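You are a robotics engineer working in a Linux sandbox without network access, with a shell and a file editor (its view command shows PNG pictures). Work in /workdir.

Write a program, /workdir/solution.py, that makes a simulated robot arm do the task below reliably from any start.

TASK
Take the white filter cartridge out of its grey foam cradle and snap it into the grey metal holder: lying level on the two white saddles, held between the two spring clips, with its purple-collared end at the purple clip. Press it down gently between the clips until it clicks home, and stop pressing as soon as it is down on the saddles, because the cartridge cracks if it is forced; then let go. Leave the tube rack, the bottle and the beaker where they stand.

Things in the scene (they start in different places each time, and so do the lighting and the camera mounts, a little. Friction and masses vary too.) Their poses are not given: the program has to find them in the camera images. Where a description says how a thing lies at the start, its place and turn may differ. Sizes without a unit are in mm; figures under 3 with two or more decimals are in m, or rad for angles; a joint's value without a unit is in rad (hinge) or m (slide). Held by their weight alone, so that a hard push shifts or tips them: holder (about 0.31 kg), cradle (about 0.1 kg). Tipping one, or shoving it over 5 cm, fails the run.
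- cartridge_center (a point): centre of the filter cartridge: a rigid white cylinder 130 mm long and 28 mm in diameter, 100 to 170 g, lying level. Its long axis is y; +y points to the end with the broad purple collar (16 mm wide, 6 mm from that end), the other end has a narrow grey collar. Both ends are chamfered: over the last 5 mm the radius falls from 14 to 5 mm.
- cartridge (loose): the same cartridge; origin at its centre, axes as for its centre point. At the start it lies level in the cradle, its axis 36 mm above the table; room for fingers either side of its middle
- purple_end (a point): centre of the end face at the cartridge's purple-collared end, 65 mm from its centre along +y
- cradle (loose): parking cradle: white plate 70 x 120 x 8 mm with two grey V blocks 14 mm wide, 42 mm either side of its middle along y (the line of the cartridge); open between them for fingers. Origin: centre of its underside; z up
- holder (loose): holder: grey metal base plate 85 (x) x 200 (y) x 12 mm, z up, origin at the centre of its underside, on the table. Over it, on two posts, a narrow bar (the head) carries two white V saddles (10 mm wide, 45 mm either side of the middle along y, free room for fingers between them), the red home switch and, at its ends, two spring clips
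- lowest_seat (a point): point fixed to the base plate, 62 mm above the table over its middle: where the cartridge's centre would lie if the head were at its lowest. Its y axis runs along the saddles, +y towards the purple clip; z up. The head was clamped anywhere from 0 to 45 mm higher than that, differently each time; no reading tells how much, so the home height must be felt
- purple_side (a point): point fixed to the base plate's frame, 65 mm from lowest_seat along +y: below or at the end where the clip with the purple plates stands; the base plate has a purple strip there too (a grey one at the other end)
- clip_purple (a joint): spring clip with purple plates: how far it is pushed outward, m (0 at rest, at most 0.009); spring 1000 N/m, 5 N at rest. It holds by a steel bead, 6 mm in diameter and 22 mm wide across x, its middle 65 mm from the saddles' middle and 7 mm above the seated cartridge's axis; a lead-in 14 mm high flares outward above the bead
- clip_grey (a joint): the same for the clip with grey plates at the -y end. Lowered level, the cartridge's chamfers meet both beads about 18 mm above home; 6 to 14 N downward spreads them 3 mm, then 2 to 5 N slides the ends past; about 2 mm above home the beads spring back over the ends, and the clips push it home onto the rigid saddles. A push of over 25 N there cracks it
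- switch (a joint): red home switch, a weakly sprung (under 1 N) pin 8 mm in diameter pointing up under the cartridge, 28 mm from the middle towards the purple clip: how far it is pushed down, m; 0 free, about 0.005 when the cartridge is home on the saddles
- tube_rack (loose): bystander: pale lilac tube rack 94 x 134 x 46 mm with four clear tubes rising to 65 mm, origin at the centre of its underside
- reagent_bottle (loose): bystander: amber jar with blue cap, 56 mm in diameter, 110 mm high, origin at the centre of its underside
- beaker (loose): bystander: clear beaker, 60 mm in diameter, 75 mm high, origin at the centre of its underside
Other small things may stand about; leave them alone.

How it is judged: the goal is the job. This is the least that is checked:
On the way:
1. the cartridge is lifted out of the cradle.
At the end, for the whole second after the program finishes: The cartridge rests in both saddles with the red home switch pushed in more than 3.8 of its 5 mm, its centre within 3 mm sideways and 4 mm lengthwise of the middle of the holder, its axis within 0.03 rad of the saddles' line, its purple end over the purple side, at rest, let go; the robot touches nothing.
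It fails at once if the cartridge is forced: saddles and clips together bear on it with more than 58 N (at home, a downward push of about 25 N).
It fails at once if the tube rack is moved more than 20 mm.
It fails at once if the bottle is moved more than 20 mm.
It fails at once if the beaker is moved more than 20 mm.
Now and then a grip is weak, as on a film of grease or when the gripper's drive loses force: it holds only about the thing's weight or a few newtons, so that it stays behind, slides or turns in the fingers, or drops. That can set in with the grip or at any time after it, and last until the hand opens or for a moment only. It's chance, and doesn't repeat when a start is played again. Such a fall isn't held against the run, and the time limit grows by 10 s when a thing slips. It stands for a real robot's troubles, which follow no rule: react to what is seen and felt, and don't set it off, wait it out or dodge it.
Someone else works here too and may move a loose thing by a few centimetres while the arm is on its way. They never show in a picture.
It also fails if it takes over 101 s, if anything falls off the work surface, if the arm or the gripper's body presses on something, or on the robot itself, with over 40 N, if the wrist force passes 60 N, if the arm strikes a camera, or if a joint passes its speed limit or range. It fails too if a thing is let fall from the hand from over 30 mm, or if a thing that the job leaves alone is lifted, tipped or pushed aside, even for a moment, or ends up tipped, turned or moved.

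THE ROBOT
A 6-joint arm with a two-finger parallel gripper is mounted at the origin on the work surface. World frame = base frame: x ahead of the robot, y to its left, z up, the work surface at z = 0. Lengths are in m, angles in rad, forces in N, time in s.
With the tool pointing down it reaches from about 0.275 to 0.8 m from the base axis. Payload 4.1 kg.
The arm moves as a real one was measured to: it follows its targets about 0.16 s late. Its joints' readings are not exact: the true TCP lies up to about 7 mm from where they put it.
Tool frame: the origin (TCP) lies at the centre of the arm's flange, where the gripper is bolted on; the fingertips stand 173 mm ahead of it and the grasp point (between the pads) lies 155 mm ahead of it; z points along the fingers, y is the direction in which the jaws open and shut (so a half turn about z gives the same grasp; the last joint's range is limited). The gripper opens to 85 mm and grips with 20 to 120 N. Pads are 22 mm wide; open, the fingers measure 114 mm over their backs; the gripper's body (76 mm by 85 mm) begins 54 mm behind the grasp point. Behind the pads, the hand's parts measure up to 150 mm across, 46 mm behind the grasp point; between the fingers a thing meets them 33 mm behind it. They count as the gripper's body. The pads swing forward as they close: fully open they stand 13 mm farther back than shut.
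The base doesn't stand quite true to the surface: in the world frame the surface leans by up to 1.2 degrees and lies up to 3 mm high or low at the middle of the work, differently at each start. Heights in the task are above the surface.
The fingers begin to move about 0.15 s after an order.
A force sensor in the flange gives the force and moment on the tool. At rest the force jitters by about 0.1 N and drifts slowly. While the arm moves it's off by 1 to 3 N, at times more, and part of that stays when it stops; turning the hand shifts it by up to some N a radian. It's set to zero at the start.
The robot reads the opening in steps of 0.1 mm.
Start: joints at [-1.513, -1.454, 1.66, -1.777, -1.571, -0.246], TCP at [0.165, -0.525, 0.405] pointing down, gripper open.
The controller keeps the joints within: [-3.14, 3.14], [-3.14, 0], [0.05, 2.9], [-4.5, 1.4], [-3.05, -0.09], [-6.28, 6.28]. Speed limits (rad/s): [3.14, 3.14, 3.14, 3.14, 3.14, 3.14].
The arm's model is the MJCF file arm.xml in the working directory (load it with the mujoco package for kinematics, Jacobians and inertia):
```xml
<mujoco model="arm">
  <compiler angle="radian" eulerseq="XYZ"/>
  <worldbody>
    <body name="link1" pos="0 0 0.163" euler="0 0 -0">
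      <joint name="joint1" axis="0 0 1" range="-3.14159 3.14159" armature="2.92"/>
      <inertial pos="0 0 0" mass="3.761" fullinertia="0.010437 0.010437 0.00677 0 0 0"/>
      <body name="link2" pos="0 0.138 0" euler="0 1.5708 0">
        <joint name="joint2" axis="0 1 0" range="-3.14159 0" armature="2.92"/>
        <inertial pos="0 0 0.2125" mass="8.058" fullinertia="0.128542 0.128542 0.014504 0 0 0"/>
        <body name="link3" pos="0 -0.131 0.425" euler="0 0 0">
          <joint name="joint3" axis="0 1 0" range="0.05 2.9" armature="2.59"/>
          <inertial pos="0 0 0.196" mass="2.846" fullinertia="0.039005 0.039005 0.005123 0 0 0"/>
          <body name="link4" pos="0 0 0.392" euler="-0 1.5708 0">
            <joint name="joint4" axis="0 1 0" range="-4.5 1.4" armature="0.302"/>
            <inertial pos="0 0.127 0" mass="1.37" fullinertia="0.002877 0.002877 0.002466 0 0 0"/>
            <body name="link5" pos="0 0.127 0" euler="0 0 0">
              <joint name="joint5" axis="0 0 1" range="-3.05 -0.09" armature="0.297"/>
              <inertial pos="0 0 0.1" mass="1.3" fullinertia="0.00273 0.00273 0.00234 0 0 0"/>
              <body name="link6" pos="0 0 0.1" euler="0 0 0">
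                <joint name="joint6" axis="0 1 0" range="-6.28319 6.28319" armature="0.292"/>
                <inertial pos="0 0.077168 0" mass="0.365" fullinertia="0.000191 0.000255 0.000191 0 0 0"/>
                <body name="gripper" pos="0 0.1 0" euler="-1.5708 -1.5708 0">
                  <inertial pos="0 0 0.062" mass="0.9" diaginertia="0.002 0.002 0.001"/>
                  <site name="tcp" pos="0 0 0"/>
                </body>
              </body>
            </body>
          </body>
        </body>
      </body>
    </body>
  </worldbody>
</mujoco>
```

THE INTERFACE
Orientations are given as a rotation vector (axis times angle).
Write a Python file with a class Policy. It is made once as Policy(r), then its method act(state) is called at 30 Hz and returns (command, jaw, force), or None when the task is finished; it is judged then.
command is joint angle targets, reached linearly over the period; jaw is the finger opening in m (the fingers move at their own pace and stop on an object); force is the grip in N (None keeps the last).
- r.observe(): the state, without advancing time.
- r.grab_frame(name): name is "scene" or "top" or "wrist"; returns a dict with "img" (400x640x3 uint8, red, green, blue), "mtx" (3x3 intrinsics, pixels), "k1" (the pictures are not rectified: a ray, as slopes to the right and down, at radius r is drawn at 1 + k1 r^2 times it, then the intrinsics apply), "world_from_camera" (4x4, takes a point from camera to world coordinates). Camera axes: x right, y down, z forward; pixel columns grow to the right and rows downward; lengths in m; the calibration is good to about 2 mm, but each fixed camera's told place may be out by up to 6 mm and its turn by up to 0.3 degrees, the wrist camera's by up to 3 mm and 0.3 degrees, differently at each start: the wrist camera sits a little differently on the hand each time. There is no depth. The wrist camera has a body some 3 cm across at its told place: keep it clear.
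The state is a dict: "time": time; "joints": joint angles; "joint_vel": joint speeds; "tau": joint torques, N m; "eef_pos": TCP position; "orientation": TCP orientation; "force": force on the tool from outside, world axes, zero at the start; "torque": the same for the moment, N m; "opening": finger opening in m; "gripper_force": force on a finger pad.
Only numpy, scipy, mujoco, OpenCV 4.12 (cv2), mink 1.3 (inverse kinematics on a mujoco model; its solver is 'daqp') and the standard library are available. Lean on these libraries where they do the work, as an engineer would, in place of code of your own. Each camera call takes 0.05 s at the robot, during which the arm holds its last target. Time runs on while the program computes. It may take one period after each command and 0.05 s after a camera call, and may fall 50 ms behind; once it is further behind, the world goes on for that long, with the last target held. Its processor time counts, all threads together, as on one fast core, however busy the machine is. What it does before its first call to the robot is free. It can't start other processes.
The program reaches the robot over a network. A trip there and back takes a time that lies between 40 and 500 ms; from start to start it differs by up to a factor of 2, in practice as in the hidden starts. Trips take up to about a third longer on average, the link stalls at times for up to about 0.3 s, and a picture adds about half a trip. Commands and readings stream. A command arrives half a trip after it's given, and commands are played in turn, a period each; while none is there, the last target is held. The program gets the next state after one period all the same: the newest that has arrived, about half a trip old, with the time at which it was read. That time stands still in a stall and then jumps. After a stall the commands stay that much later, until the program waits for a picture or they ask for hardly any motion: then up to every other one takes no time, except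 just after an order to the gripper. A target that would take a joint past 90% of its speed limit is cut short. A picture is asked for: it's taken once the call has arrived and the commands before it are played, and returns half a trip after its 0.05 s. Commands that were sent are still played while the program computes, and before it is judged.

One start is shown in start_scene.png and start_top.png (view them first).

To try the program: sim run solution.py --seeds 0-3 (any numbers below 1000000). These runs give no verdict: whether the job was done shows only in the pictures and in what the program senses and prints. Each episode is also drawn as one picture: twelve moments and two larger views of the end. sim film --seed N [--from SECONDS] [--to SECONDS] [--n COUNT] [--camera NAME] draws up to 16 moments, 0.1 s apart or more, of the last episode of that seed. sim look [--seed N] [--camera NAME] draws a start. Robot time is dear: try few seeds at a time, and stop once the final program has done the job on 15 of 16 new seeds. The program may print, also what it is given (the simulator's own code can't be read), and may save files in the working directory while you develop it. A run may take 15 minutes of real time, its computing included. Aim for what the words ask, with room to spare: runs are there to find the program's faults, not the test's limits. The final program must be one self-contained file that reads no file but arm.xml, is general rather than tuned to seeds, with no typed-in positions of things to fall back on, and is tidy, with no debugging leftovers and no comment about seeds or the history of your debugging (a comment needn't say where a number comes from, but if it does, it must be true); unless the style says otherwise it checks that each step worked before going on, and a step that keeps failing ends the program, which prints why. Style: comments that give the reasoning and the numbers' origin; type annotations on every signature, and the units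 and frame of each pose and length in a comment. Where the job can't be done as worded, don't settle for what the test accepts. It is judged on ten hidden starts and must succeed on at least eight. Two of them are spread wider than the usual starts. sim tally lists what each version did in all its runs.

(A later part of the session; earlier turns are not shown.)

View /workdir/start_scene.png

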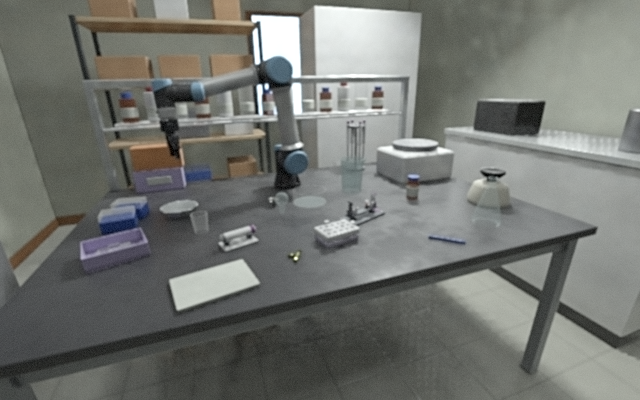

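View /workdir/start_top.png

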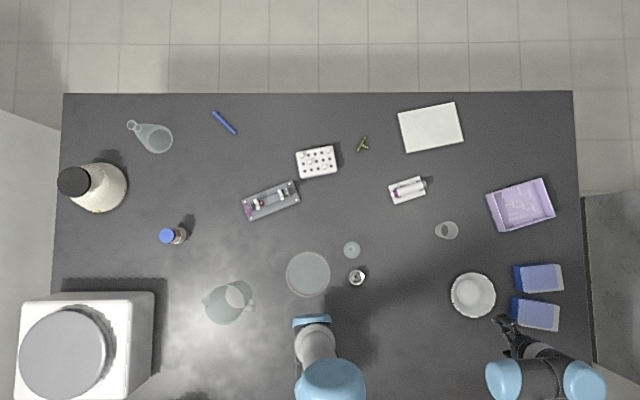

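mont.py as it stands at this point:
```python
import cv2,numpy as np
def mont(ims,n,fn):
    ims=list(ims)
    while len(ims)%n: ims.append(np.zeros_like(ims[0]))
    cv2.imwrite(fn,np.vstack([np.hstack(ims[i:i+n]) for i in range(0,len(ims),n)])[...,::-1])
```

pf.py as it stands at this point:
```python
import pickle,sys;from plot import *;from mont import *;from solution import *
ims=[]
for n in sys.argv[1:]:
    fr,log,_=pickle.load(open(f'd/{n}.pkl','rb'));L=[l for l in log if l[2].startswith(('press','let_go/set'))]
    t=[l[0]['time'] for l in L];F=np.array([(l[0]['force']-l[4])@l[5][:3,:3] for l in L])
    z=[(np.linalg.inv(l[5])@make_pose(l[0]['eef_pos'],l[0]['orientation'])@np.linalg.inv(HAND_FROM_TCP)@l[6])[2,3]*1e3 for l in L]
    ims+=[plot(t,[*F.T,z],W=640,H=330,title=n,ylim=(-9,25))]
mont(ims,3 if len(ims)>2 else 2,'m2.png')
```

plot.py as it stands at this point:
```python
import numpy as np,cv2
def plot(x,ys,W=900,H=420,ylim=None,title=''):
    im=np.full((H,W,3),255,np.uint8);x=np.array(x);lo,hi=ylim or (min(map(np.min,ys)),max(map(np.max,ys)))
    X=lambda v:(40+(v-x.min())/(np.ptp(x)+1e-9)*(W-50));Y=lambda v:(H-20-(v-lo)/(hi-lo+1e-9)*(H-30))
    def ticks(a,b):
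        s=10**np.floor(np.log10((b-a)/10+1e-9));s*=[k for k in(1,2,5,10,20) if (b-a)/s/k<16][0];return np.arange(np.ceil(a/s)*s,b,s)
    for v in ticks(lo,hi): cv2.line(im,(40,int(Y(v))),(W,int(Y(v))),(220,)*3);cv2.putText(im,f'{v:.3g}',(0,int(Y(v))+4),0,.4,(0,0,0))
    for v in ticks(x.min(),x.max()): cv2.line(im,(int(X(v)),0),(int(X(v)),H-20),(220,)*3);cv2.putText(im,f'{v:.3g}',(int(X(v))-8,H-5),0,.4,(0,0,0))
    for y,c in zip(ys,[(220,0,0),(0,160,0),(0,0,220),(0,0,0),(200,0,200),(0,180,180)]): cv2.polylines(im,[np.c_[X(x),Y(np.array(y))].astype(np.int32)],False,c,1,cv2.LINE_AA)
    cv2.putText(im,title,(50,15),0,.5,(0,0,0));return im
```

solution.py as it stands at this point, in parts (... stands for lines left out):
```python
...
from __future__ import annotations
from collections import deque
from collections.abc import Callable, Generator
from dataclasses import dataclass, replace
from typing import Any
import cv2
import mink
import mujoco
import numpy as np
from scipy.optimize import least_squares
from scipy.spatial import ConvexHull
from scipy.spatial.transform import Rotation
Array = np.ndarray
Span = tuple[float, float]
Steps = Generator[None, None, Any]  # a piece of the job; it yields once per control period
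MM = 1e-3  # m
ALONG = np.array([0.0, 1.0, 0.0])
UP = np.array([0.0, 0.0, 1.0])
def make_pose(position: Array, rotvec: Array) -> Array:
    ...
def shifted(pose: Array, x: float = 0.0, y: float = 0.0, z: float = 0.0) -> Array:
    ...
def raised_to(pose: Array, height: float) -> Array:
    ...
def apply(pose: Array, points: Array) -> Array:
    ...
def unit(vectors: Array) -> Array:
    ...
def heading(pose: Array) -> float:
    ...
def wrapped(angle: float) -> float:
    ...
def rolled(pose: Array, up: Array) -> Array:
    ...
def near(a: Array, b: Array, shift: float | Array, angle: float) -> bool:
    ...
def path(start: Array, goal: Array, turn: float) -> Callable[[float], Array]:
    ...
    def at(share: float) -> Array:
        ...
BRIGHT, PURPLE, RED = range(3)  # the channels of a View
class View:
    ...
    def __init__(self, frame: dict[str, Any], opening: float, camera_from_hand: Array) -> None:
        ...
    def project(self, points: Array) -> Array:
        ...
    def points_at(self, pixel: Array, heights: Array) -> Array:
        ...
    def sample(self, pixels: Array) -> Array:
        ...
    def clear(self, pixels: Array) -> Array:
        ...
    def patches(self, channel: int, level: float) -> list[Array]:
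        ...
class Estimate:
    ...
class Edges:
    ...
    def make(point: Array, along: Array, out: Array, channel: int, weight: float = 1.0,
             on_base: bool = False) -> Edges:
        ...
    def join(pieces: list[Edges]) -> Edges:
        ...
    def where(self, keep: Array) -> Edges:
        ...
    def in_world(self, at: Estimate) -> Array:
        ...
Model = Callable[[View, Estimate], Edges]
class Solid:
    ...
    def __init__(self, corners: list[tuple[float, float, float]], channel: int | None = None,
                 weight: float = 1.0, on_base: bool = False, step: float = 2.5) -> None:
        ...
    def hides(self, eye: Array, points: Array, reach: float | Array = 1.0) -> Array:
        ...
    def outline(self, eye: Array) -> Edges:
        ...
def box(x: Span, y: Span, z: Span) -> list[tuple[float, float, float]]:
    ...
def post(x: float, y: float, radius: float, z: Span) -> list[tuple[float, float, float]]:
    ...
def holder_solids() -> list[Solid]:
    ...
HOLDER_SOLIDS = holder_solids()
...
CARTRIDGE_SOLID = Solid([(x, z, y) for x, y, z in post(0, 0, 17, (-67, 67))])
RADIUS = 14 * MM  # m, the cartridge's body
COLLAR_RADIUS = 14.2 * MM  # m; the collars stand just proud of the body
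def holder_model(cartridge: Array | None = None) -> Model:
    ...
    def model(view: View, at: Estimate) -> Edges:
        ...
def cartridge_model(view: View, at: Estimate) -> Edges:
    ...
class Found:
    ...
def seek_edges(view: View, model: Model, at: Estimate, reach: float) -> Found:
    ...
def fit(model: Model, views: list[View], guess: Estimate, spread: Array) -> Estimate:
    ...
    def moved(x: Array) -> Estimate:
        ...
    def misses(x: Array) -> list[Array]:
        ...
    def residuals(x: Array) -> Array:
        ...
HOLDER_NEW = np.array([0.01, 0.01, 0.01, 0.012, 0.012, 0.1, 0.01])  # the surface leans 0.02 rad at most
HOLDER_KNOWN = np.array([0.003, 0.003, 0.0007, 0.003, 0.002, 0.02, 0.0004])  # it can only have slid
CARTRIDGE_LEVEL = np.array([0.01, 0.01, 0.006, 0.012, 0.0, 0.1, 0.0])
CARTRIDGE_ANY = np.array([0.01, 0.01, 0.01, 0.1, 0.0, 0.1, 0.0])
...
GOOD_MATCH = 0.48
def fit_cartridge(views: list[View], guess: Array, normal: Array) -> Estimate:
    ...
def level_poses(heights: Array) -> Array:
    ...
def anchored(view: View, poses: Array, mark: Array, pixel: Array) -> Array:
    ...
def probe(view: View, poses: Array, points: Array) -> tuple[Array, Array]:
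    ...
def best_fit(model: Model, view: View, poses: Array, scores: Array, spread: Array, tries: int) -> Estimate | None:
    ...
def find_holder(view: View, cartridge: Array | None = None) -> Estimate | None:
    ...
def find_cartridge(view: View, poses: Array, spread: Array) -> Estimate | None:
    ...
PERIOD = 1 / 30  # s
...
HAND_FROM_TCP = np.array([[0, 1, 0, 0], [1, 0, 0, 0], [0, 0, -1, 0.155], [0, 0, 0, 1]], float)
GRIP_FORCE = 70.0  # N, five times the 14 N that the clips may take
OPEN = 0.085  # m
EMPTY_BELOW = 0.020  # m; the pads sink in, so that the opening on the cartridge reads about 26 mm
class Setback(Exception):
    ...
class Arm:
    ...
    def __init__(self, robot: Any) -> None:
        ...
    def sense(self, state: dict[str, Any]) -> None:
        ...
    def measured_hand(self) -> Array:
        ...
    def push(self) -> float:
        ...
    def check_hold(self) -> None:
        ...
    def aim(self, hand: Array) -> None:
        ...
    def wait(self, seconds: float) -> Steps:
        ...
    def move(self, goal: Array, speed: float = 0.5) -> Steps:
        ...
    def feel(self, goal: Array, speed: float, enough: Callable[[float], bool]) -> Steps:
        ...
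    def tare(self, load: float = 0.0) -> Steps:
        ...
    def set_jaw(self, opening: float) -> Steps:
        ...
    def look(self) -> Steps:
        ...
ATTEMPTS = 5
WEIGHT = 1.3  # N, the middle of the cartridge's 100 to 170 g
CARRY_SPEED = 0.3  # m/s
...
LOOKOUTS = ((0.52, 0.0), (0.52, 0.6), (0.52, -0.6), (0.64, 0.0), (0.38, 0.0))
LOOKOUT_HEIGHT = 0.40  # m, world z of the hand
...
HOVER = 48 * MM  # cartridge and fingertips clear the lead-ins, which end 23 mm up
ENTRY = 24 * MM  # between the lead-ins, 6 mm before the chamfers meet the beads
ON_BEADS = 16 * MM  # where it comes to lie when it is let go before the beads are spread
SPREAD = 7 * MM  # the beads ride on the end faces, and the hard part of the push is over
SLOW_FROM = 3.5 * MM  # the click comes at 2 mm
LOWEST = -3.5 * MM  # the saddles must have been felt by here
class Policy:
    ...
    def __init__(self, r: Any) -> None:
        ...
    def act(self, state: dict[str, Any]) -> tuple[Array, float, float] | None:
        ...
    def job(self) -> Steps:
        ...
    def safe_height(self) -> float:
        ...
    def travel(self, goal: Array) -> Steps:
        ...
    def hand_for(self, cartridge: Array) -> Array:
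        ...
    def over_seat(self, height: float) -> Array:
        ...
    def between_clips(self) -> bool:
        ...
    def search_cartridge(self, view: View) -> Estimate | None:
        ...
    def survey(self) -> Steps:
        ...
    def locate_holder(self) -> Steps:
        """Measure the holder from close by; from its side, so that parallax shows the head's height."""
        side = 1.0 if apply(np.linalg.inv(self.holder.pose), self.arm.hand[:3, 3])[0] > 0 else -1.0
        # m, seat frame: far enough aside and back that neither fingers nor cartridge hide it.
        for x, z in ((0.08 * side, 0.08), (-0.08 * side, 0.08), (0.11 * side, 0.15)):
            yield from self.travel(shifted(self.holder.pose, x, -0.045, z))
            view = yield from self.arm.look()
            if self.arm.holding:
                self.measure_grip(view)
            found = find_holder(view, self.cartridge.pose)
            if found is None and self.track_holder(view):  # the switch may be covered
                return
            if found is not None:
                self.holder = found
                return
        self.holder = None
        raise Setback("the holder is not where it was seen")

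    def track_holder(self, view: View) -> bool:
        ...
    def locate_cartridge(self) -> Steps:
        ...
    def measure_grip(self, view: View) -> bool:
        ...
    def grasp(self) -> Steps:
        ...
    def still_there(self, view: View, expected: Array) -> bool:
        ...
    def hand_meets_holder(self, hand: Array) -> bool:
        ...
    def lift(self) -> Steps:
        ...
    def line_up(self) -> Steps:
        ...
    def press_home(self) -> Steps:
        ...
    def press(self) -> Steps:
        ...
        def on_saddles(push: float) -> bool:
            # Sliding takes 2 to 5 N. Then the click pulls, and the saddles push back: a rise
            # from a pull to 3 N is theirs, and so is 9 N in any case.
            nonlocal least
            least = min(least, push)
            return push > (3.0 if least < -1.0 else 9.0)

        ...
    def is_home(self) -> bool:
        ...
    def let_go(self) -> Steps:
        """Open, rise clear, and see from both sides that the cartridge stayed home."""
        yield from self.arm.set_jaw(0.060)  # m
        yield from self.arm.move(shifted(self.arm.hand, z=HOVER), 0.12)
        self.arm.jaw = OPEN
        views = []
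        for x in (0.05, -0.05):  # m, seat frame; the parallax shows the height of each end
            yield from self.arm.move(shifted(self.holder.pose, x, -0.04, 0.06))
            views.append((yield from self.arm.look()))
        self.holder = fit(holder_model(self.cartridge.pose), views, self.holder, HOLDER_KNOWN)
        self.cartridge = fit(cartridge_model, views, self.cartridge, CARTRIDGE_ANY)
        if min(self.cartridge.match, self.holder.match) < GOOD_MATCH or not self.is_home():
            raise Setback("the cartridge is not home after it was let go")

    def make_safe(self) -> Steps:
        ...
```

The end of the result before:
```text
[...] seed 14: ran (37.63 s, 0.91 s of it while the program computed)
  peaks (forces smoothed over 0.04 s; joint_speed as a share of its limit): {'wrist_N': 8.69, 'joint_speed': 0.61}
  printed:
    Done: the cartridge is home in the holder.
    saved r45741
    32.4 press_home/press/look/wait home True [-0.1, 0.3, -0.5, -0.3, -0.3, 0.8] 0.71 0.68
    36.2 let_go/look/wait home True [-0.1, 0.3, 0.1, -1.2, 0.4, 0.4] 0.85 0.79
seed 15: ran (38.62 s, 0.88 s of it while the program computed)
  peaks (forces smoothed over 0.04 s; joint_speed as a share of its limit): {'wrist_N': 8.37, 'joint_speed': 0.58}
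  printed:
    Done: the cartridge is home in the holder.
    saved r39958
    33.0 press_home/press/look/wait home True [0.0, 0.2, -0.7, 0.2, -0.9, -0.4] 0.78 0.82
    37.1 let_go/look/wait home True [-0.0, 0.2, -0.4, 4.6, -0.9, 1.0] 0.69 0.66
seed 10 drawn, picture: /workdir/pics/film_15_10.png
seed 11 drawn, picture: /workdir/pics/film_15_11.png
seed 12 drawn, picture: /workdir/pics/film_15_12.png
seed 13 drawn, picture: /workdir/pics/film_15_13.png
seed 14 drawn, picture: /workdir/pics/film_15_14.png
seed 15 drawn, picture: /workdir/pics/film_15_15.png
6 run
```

```bash
cd /workdir; python - <<'E'
import pickle;from mont import *
ims=[]
for n in 'r30192 r41059 r65041 r2982 r45741 r39958'.split():
    fr,log,notes=pickle.load(open(f'd/{n}.pkl','rb'));ims+=[fr[1]['img'],fr[-1]['img']]
    if n=='r65041': print('\n'.join(notes))
mont([cv2.resize(i,None,fx=.75,fy=.75,interpolation=cv2.INTER_AREA) for i in ims],4,'m.png')
E
python pf.py r30192 r41059 r65041 r2982 r45741 r39958
```

View /workdir/m.png

View /workdir/m2.png

```text
3.0 survey/look/wait search ([549.2, 290.8, 30.5, 2.5, 0.6, 475.4], 0.78) holder ([420.2, -149.0, 108.6, -7.5, -9.6, -134.0], 106, 0.79)
7.8 locate_cartridge/look/wait search ([549.9, 287.4, 39.0, -4.4, -0.7, 471.6], 0.83) holder ([417.8, -149.2, 108.7, -10.0, -15.2, -134.7], 104, 0.84)
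9.0 locate_cartridge/look/wait search ([549.9, 287.9, 39.2, -4.9, -1.2, 472.5], 0.85) holder ([417.8, -149.2, 108.7, -10.0, -15.2, -134.7], 104, 0.84)
10.5 grasp/look/wait still True [0.1, -0.1, -0.0, -0.1, 0.0, -1.1] 0.72
12.1 grasp/look/wait still True [-0.0, -0.2, -0.1, 0.2, 0.0, -1.2] 0.63
13.5 grasp/look/wait grip [1.0, -0.3, -0.4, 0.3, -0.0, -0.3] 0.75 
17.1 locate_cartridge/look/wait search ([551.0, 287.7, 38.2, -30.5, -9.9, 471.9], 0.77) holder ([417.8, -149.2, 108.7, -10.0, -15.2, -134.7], 104, 0.84)
18.3 locate_cartridge/look/wait search ([551.5, 287.4, 36.1, -48.8, -9.0, 471.8], 0.86) holder ([417.8, -149.2, 108.7, -10.0, -15.2, -134.7], 104, 0.84)
19.8 grasp/look/wait still True [0.0, -0.1, 0.2, -0.1, 0.0, 0.3] 0.75
21.4 grasp/look/wait still True [-0.0, -0.1, 0.2, 0.1, 0.0, -0.7] 0.65
22.8 grasp/look/wait grip [1.0, -0.2, -0.4, 0.2, 0.0, 0.2] 0.75 
24.0 lift/look/wait grip [0.7, -0.2, -0.6, 0.4, -0.0, -4.0] 0.73 
28.2 line_up/look/wait grip [1.1, -0.2, -0.5, 0.5, 0.0, 0.2] 0.72 
28.2 line_up/look/wait holder True [0.6, -0.9, -0.0, 1.6, -0.4, 1.6] 0.69 cart [-0.2, 1.1, 48.0, -1.3, 0.7, 2.7] 0.72
30.5 line_up/look/wait grip [0.9, -0.2, -0.6, 0.6, -0.0, -1.4] 0.75 
30.5 line_up/look/wait holder True [-0.2, -0.2, 0.1, 2.3, -0.5, -0.5] 0.71 cart [-0.0, 0.3, 24.6, -2.0, 0.9, -1.0] 0.75
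35.9 press_home/press/look/wait grip [1.0, -0.2, -0.4, 0.8, -0.0, -0.6] 0.76 
35.9 press_home/press/look/wait holder True [-0.3, -0.4, -0.0, -0.2, -0.3, -3.5] 0.77 cart [0.4, 0.3, 7.4, 0.2, 0.0, 4.3] 0.76
42.0 press_home/press/look/wait grip [1.0, -0.1, -0.6, 0.9, -0.0, -2.2] 0.76 
42.0 press_home/press/look/wait holder True [-0.1, -0.1, -0.1, -0.1, -0.3, -2.5] 0.79 cart [0.1, 0.2, -0.7, -0.0, -0.1, 0.9] 0.76
42.0 press_home/press/look/wait home True [0.1, 0.2, -0.7, -0.0, -0.1, 0.9] 0.76 0.79
46.0 let_go/look/wait home True [-0.1, 0.3, -0.1, -0.2, 0.6, 0.1] 0.91 0.78
```

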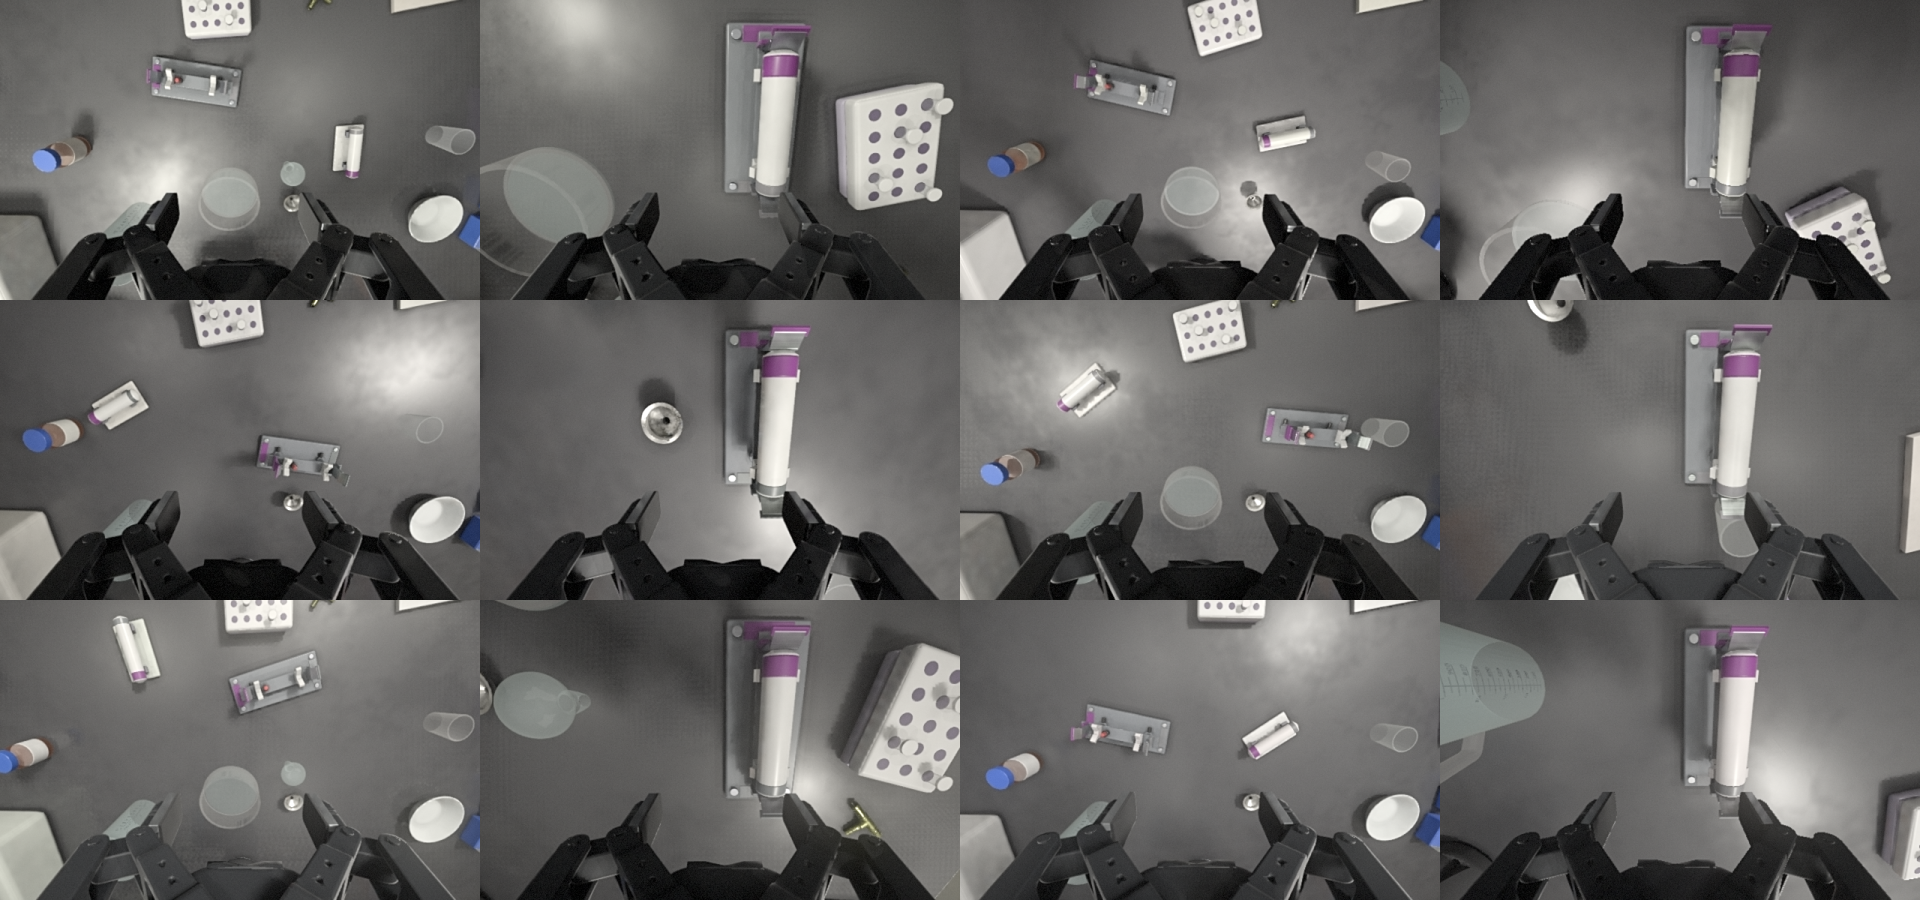

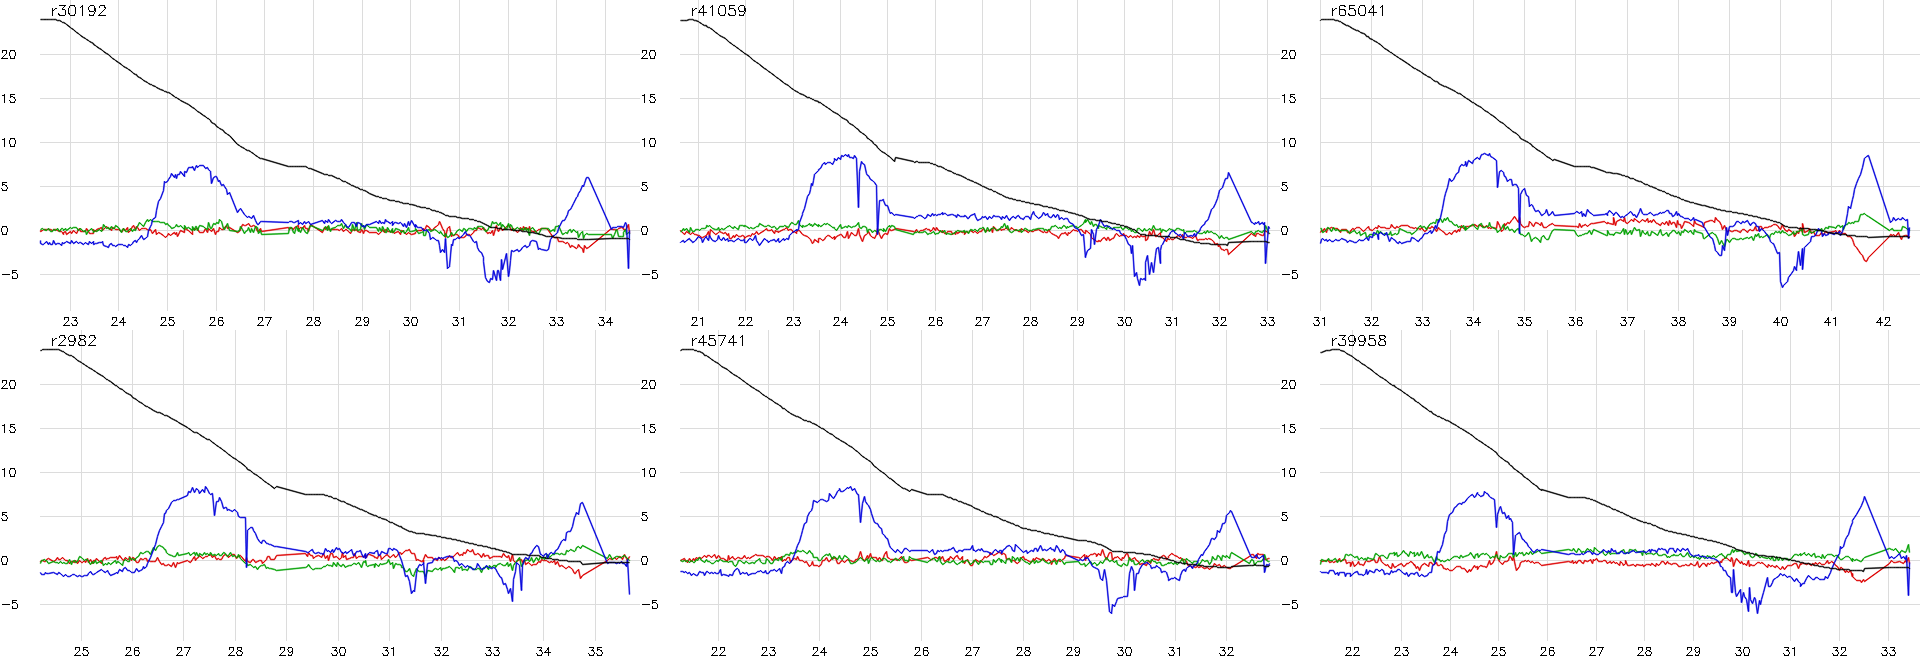

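```bash
cd /workdir; cat > pm.py <<'E'
import pickle,sys;from plot import *;from mont import *;from solution import *
ims=[]
for n in sys.argv[1:]:
    fr,log,notes=pickle.load(open(f'd/{n}.pkl','rb'));L=[l for l in log if l[2].startswith(('press'))]
    F=np.array([(l[0]['force'])@l[5][:3,:3] for l in L]);M=np.array([(l[0]['torque'])@l[5][:3,:3] for l in L]);F-=F[:15].mean(0);M-=M[:15].mean(0)
    M=M-np.cross([0,0,-.155],F)
    z=[(np.linalg.inv(l[5])@make_pose(l[0]['eef_pos'],l[0]['orientation'])@np.linalg.inv(HAND_FROM_TCP)@l[6])[2,3]*1e3 for l in L]
    ims+=[plot(-np.array(z),[M[:,0]/.065,F[:,1],F[:,2]],W=640,H=330,title=n,ylim=(-9,12))]
mont(ims,3,'m2.png')
E
python pm.py r30192 r41059 r65041 r2982 r45741 r39958
```

View /workdir/m2.png

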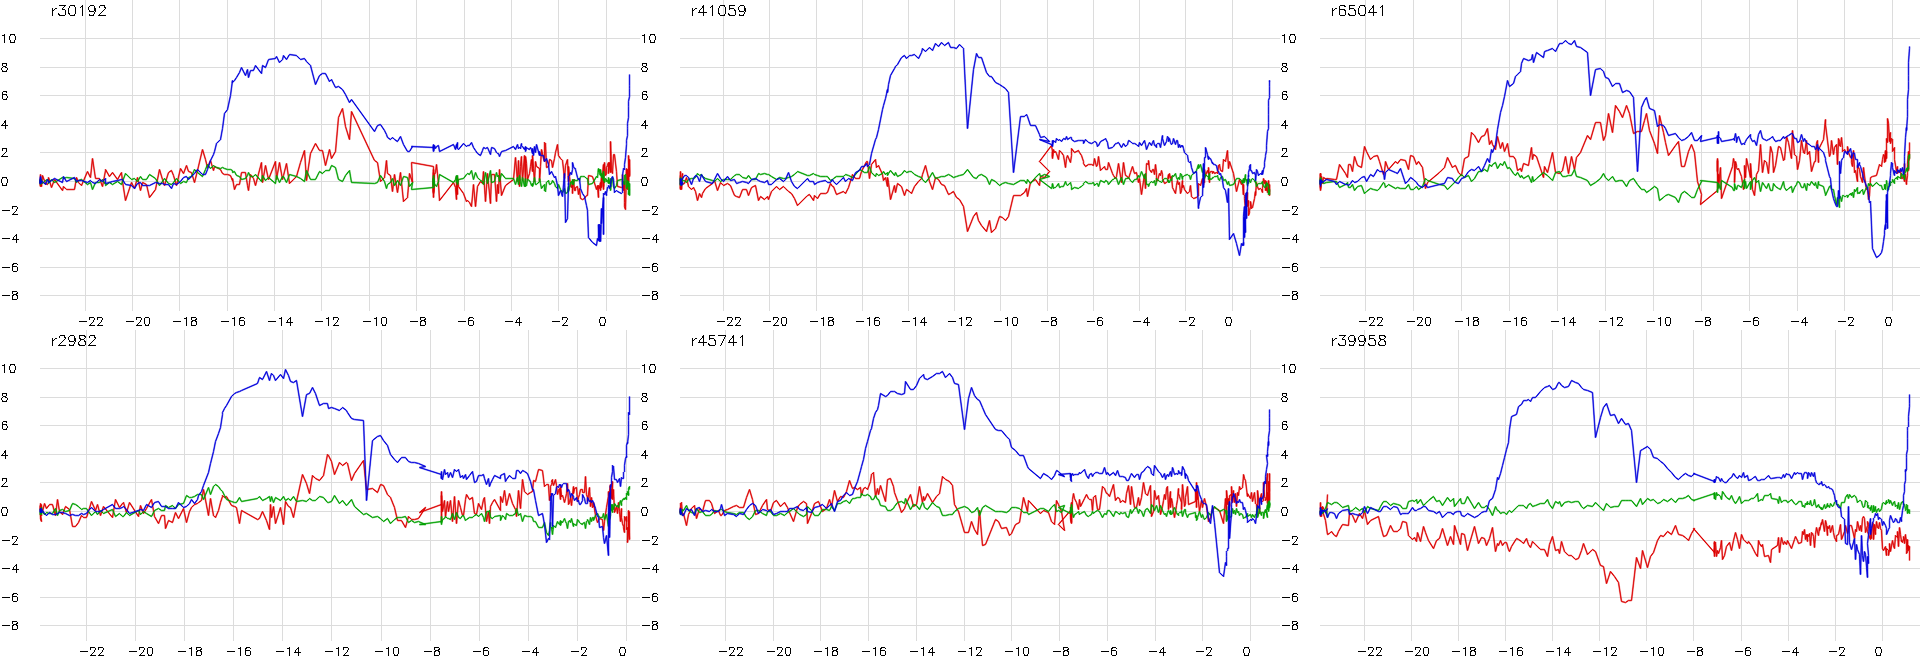

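```bash
cd /workdir; python - <<'E'
s=open('solution.py').read()
def rep(a,b):
    global s
    assert s.count(a)==1,(s.count(a),a); s=s.replace(a,b)
rep('''            # Sliding takes 2 to 5 N. Then the click pulls, and the saddles push back: a rise
            # from a pull to 3 N is theirs, and so is 9 N in any case.''','''            # Sliding takes 2 to 5 N. Then the click pulls, and the saddles push back. A rise from a
            # pull to 4.5 N is theirs (an end that clicks late drags less), and so is 9 N in any case.''')
rep('(3.0 if least','(4.5 if least')
rep('''        for x in (0.05, -0.05):  # m, seat frame; the parallax shows the height of each end
            yield from self.arm.move(shifted(self.holder.pose, x, -0.04, 0.06))''','''        for x in (0.04, -0.04):  # m, seat frame; the parallax shows the height of each end
            yield from self.arm.move(raised_to(shifted(self.holder.pose, x, -0.045, 0.065), self.safe_height()))''')
rep('''        # m, seat frame: far enough aside and back that neither fingers nor cartridge hide it.
        for x, z in ((0.08 * side, 0.08), (-0.08 * side, 0.08), (0.11 * side, 0.15)):
            yield from self.travel(shifted(self.holder.pose, x, -0.045, z))''','''        side *= 0.08 if self.arm.holding else 0.05  # m; further if it has to be seen past the cartridge
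        # m, seat frame: set back, so that the fingers do not hide the grey end.
        for x, z in ((side, 0.09), (-side, 0.09), (1.5 * side, 0.18)):
            yield from self.travel(shifted(self.holder.pose, x, -0.045, z))''')
open('solution.py','w').write(s)
E
mk(){ cat solution.py devtail.py > inj_$1.py; cat >> inj_$1.py; }
cat > inj.sh <<'X'
mk(){ cat solution.py devtail.py > inj_$1.py; cat >> inj_$1.py; }
mk carry <<'E'
S={'n':0}
def inject(s,o):
    if s.tag=='line_up/travel/move' or S['n']>=55: S['n']+=1
    return (o[0],.034,o[2]) if 55<=S['n']<64 else o
E
mk press <<'E'
S={'on':0}
def inject(s,o):
    if s.tag.startswith('press_home/press') and S['on']==0: S['on']=1
    if S['on']==1 and o[1]>0: S['on']=2
    return (o[0],.0283,o[2]) if S['on']==1 else o
E
mk moved <<'E'
S={}
def inject(s,o):
    if s.tag.startswith('lift') and 'h' not in S: S['h']=1; s.holder=replace(s.holder,pose=s.holder.pose@make_pose([.025,.02,0],[0,0,.12]))
    if s.tag.startswith('grasp') and 'c' not in S: S['c']=1; s.cartridge=replace(s.cartridge,pose=s.cartridge.pose@make_pose([.02,.02,0],[0,0,.1]))
    return o
_g=_P.grasp
def grasp(s):
    if 'c' not in S: S['c']=1; s.cartridge=replace(s.cartridge,pose=s.cartridge.pose@make_pose([.02,.02,0],[0,0,.1]))
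    yield from _g(s)
Policy.grasp=grasp
E
mk hover <<'E'
S={'n':0}
def inject(s,o):
    if s.tag.startswith('line_up/tare') or S['n']: S['n']+=1
    return (o[0],.034,o[2]) if 1<=S['n']<12 else o
E
mk lift <<'E'
S={'n':0}
def inject(s,o):
    if s.tag.startswith('lift') or S['n']: S['n']+=1
    return (o[0],.029,o[2]) if 1<=S['n']<8 else o
E
X
bash inj.sh; sim run inj_carry.py --seeds 20; sim run inj_press.py --seeds 21; sim run inj_moved.py --seeds 22; sim run inj_hover.py --seeds 23; sim run inj_lift.py --seeds 24
```

```text
seed 20: ran (63.09 s, 1.36 s of it while the program computed)
  peaks (forces smoothed over 0.04 s; joint_speed as a share of its limit): {'wrist_N': 7.75, 'joint_speed': 0.6}; upsets: ['holder was moved 26 mm at 9.6 s']
  printed:
    Attempt 1, at 23.0 s: the cartridge is no longer between the fingers.
    Done: the cartridge is home in the holder.
    saved r50519
    57.6 press_home/press/look/wait home True [-0.0, 0.3, -0.8, -0.4, -0.7, 0.9] 0.71 0.81
    61.5 let_go/look/wait home True [0.0, 0.2, -0.5, -0.7, -0.8, 1.0] 0.87 0.8
seed 20 drawn, picture: /workdir/pics/film_16_20.png
1 run
seed 21: ran (44.63 s, 0.94 s of it while the program computed)
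  peaks (forces smoothed over 0.04 s; joint_speed as a share of its limit): {'wrist_N': 8.22, 'joint_speed': 0.56}
  printed:
    Taking a fresh grip on the cartridge: it slid in the fingers.
    Done: the cartridge is home in the holder.
    saved r55677
    26.0 press_home/press/look/wait grip [1.0, 0.8, 8.6, 0.4, 0.0, 2.4] 0.9 SLIP
    39.3 press_home/press/look/wait home True [0.0, 0.5, -0.7, 1.4, -1.2, -1.6] 0.9 0.86
    43.1 let_go/look/wait home True [0.2, 0.2, -0.2, -3.2, -1.5, 1.1] 0.9 0.81
seed 21 drawn, picture: /workdir/pics/film_17_21.png
1 run
seed 22: ran (47.83 s, 1.19 s of it while the program computed)
  peaks (forces smoothed over 0.04 s; joint_speed as a share of its limit): {'wrist_N': 8.03, 'joint_speed': 0.61}
  printed:
    Attempt 1, at 10.8 s: the cartridge has been moved.
    The holder has been moved: looking for it again.
    Done: the cartridge is home in the holder.
    saved r18914
    23.5 line_up/look/wait holder False [-0.0, 0.0, 0.0, -0.0, 0.0, -0.0] 0.88 cart [-0.4, 0.1, 48.4, 0.4, 0.5, -3.8] 0.79
    42.2 press_home/press/look/wait home True [0.2, 0.2, -1.0, 0.5, -1.2, 0.8] 0.85 0.86
    46.3 let_go/look/wait home True [0.1, 0.1, -0.4, -1.5, -2.1, -0.1] 0.88 0.89
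seed 22 drawn, picture: /workdir/pics/film_18_22.png
1 run
seed 23: ran (38.17 s, 0.79 s of it while the program computed)
  peaks (forces smoothed over 0.04 s; joint_speed as a share of its limit): {'wrist_N': 7.1, 'joint_speed': 0.6}; upsets: ['holder was moved 27 mm at 4.1 s']
  printed:
    Attempt 1, at 18.4 s: the cartridge is no longer between the fingers.
    Done: the cartridge is home in the holder.
    saved r71365
    32.9 press_home/press/look/wait home True [-0.0, -0.2, 0.1, 0.3, -0.8, -1.1] 0.88 0.85
    36.7 let_go/look/wait home True [-0.2, 0.5, 0.4, 0.3, -0.0, -1.6] 0.92 0.87
seed 23 drawn, picture: /workdir/pics/film_19_23.png
1 run
seed 24: ran (48.55 s, 1.01 s of it while the program computed)
  peaks (forces smoothed over 0.04 s; joint_speed as a share of its limit): {'wrist_N': 7.47, 'joint_speed': 0.61}; upsets: ['holder was moved 35 mm at 4.4 s']
  printed:
    Attempt 1, at 13.8 s: the cartridge slipped in the fingers as it was lifted.
    Done: the cartridge is home in the holder.
    saved r48251
    13.8 lift/look/wait grip [-1.0, -0.2, -13.3, 0.1, 0.0, 0.9] 0.74 SLIP
    43.4 press_home/press/look/wait home True [-0.0, 0.0, -0.8, 0.3, -0.2, -0.8] 0.89 0.88
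    47.1 let_go/look/wait home True [0.0, -0.1, 0.0, -7.3, 0.1, -0.2] 0.89 0.86
seed 24 drawn, picture: /workdir/pics/film_20_24.png
1 run
```

```bash
cd /workdir; python - <<'E'
import pickle;from mont import *
for n in 'r50519 r71365'.split():
    fr,log,notes=pickle.load(open(f'd/{n}.pkl','rb'));print('\n'.join(notes));print()
fr,log,notes=pickle.load(open(f'd/r50519.pkl','rb'))
mont([cv2.putText(cv2.resize(f['img'],None,fx=.75,fy=.75,interpolation=cv2.INTER_AREA),f"{f['st']['time']:.1f} {f['tag']}",(5,15),0,.5,(255,255,0)) for f in fr[7:23]],4,'m.png')
E
```

View /workdir/m.png

```text
3.0 survey/look/wait search ([536.8, 225.7, 40.9, -0.8, -1.0, 1945.8], 0.84) holder None
13.5 locate_cartridge/look/wait search ([538.9, 226.9, 37.4, -4.6, -6.6, 1909.5], 0.83) holder ([555.4, -290.3, 97.6, -19.3, -13.8, 90.5], 90, 0.87)
14.7 locate_cartridge/look/wait search ([538.7, 227.1, 38.1, -5.9, -7.2, 1908.0], 0.81) holder ([555.4, -290.3, 97.6, -19.3, -13.8, 90.5], 90, 0.87)
16.1 grasp/look/wait still True [0.5, 0.7, 0.2, -0.6, 0.0, -1.1] 0.75
17.7 grasp/look/wait still True [0.4, 0.9, -0.8, -0.2, 0.0, -1.8] 0.76
19.2 grasp/look/wait grip [1.3, 0.7, -1.8, -0.3, -0.0, 0.7] 0.82 
20.4 lift/look/wait grip [0.9, 0.7, -1.7, -0.3, 0.0, -5.7] 0.75 
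25.0 locate_cartridge/look/wait search ([498.0, -129.0, 20.1, -46.5, -31.9, 1403.8], 0.91) holder ([555.4, -290.3, 97.6, -19.3, -13.8, 90.5], 90, 0.87)
26.5 locate_cartridge/look/wait search ([491.1, -162.8, 20.7, -13.9, -11.8, 1406.4], 0.93) holder ([555.4, -290.3, 97.6, -19.3, -13.8, 90.5], 90, 0.87)
27.9 locate_cartridge/look/wait search ([490.8, -164.9, 19.3, -25.8, -24.5, 1407.2], 0.93) holder ([555.4, -290.3, 97.6, -19.3, -13.8, 90.5], 90, 0.87)
29.3 locate_cartridge/look/wait search ([490.5, -164.6, 20.3, -13.8, -11.7, 1406.8], 0.94) holder ([555.4, -290.3, 97.6, -19.3, -13.8, 90.5], 90, 0.87)
30.8 grasp/look/wait still True [0.4, 0.8, -0.1, -0.1, -0.0, -1.3] 0.93
37.7 grasp/look/wait still True [0.5, 1.1, -0.3, -0.1, 0.0, -1.4] 0.91
39.1 grasp/look/wait grip [1.3, 1.0, -10.1, -0.1, 0.0, -1.0] 0.87 
40.4 lift/look/wait grip [1.2, 1.0, -10.2, -0.1, 0.0, -1.2] 0.87 
43.1 line_up/look/wait grip [1.4, 0.8, -10.9, -0.0, -0.0, 0.7] 0.71 
43.1 line_up/look/wait holder True [0.7, -1.5, 0.2, 1.4, -0.1, 2.3] 0.69 cart [-0.7, 1.7, 47.0, -1.1, 0.3, 2.9] 0.71
45.3 line_up/look/wait grip [1.4, 0.8, -11.0, 0.0, 0.0, 0.8] 0.71 
45.3 line_up/look/wait holder True [-0.0, -0.1, 0.1, 1.7, -0.1, 0.2] 0.68 cart [-0.0, 0.2, 23.9, -1.4, 0.4, -0.1] 0.71
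50.8 press_home/press/look/wait grip [1.4, 0.9, -10.6, 0.0, 0.0, 1.2] 0.72 
50.8 press_home/press/look/wait holder True [-0.1, -0.4, -0.0, 0.0, -0.3, -0.6] 0.82 cart [0.1, 0.4, 7.6, -0.1, 0.1, 1.0] 0.72
57.6 press_home/press/look/wait grip [1.4, 0.8, -10.6, 0.1, 0.0, 1.8] 0.71 
57.6 press_home/press/look/wait holder True [0.3, -0.6, -0.1, -0.4, -0.2, -0.3] 0.81 cart [-0.0, 0.3, -0.8, -0.4, -0.7, 0.9] 0.71
57.6 press_home/press/look/wait home True [-0.0, 0.3, -0.8, -0.4, -0.7, 0.9] 0.71 0.81
61.5 let_go/look/wait home True [0.0, 0.2, -0.5, -0.7, -0.8, 1.0] 0.87 0.8

2.9 survey/look/wait search ([621.5, -53.0, 40.9, -2.2, -1.3, 1070.5], 0.79) holder ([638.1, 193.1, 68.6, -1.4, -9.1, -176.1], 64, 0.88)
7.4 locate_cartridge/look/wait search ([623.1, -51.1, 44.5, -6.0, -3.1, 1070.2], 0.68) holder ([661.7, 210.0, 69.2, -4.6, -11.8, -174.6], 62, 0.84)
8.6 locate_cartridge/look/wait search ([623.2, -50.7, 45.0, -7.8, -5.4, 1071.9], 0.71) holder ([661.7, 210.0, 69.2, -4.6, -11.8, -174.6], 62, 0.84)
9.9 grasp/look/wait still True [-0.1, 0.5, 0.3, -0.6, 0.0, 1.1] 0.68
11.5 grasp/look/wait still True [-0.3, 0.6, -0.6, 0.1, 0.0, 0.5] 0.58
12.8 grasp/look/wait grip [1.4, 0.5, -1.2, 0.1, 0.0, 0.4] 0.82 
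14.0 lift/look/wait grip [1.5, 0.5, -1.2, 0.2, 0.0, 1.3] 0.68 
17.4 line_up/look/wait grip [1.8, 0.4, -1.8, 0.3, 0.0, 2.9] 0.74 
17.4 line_up/look/wait holder True [0.0, -0.8, -0.1, 1.3, -0.3, -2.0] 0.71 cart [0.2, 0.6, 47.6, -1.4, 0.9, 3.6] 0.74
20.5 locate_cartridge/look/wait search ([661.0, 210.4, 77.7, 164.4, -12.9, -168.7], 0.95) holder ([661.6, 209.2, 69.1, -3.4, -12.2, -176.6], 62, 0.71)
21.9 locate_cartridge/look/wait search ([661.3, 210.6, 77.9, 173.9, -9.1, -166.4], 0.93) holder ([661.6, 209.2, 69.1, -3.4, -12.2, -176.6], 62, 0.71)
23.0 grasp/look/wait still True [0.0, -0.6, 0.1, 0.2, -0.0, -0.6] 0.91
24.6 grasp/look/wait still True [-0.1, -0.4, 1.2, 0.2, 0.0, -3.7] 0.86
26.0 grasp/look/wait grip [1.4, -0.4, 0.9, 0.4, -0.0, -4.2] 0.92 
26.0 grasp/look/wait holder True [-0.1, -0.4, -0.1, -0.1, 0.0, -0.1] 0.84 cart [-0.7, 1.0, 9.7, 174.3, 0.6, 1.5] 0.92
27.4 press_home/press/look/wait grip [1.3, -0.6, 1.0, 0.7, -0.0, -6.0] 0.88 
27.4 press_home/press/look/wait holder True [-0.4, 0.5, -0.0, 0.1, -0.3, -2.5] 0.85 cart [0.1, -0.6, 7.0, 3.7, 0.8, 1.0] 0.88
32.9 press_home/press/look/wait grip [1.3, -0.2, 0.6, 0.8, -0.0, -5.7] 0.88 
32.9 press_home/press/look/wait holder True [0.3, 0.8, 0.0, 0.1, -0.3, 1.6] 0.85 cart [-0.0, -0.2, 0.1, 0.3, -0.8, -1.1] 0.88
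32.9 press_home/press/look/wait home True [-0.0, -0.2, 0.1, 0.3, -0.8, -1.1] 0.88 0.85
36.7 let_go/look/wait home True [-0.2, 0.5, 0.4, 0.3, -0.0, -1.6] 0.92 0.87
```

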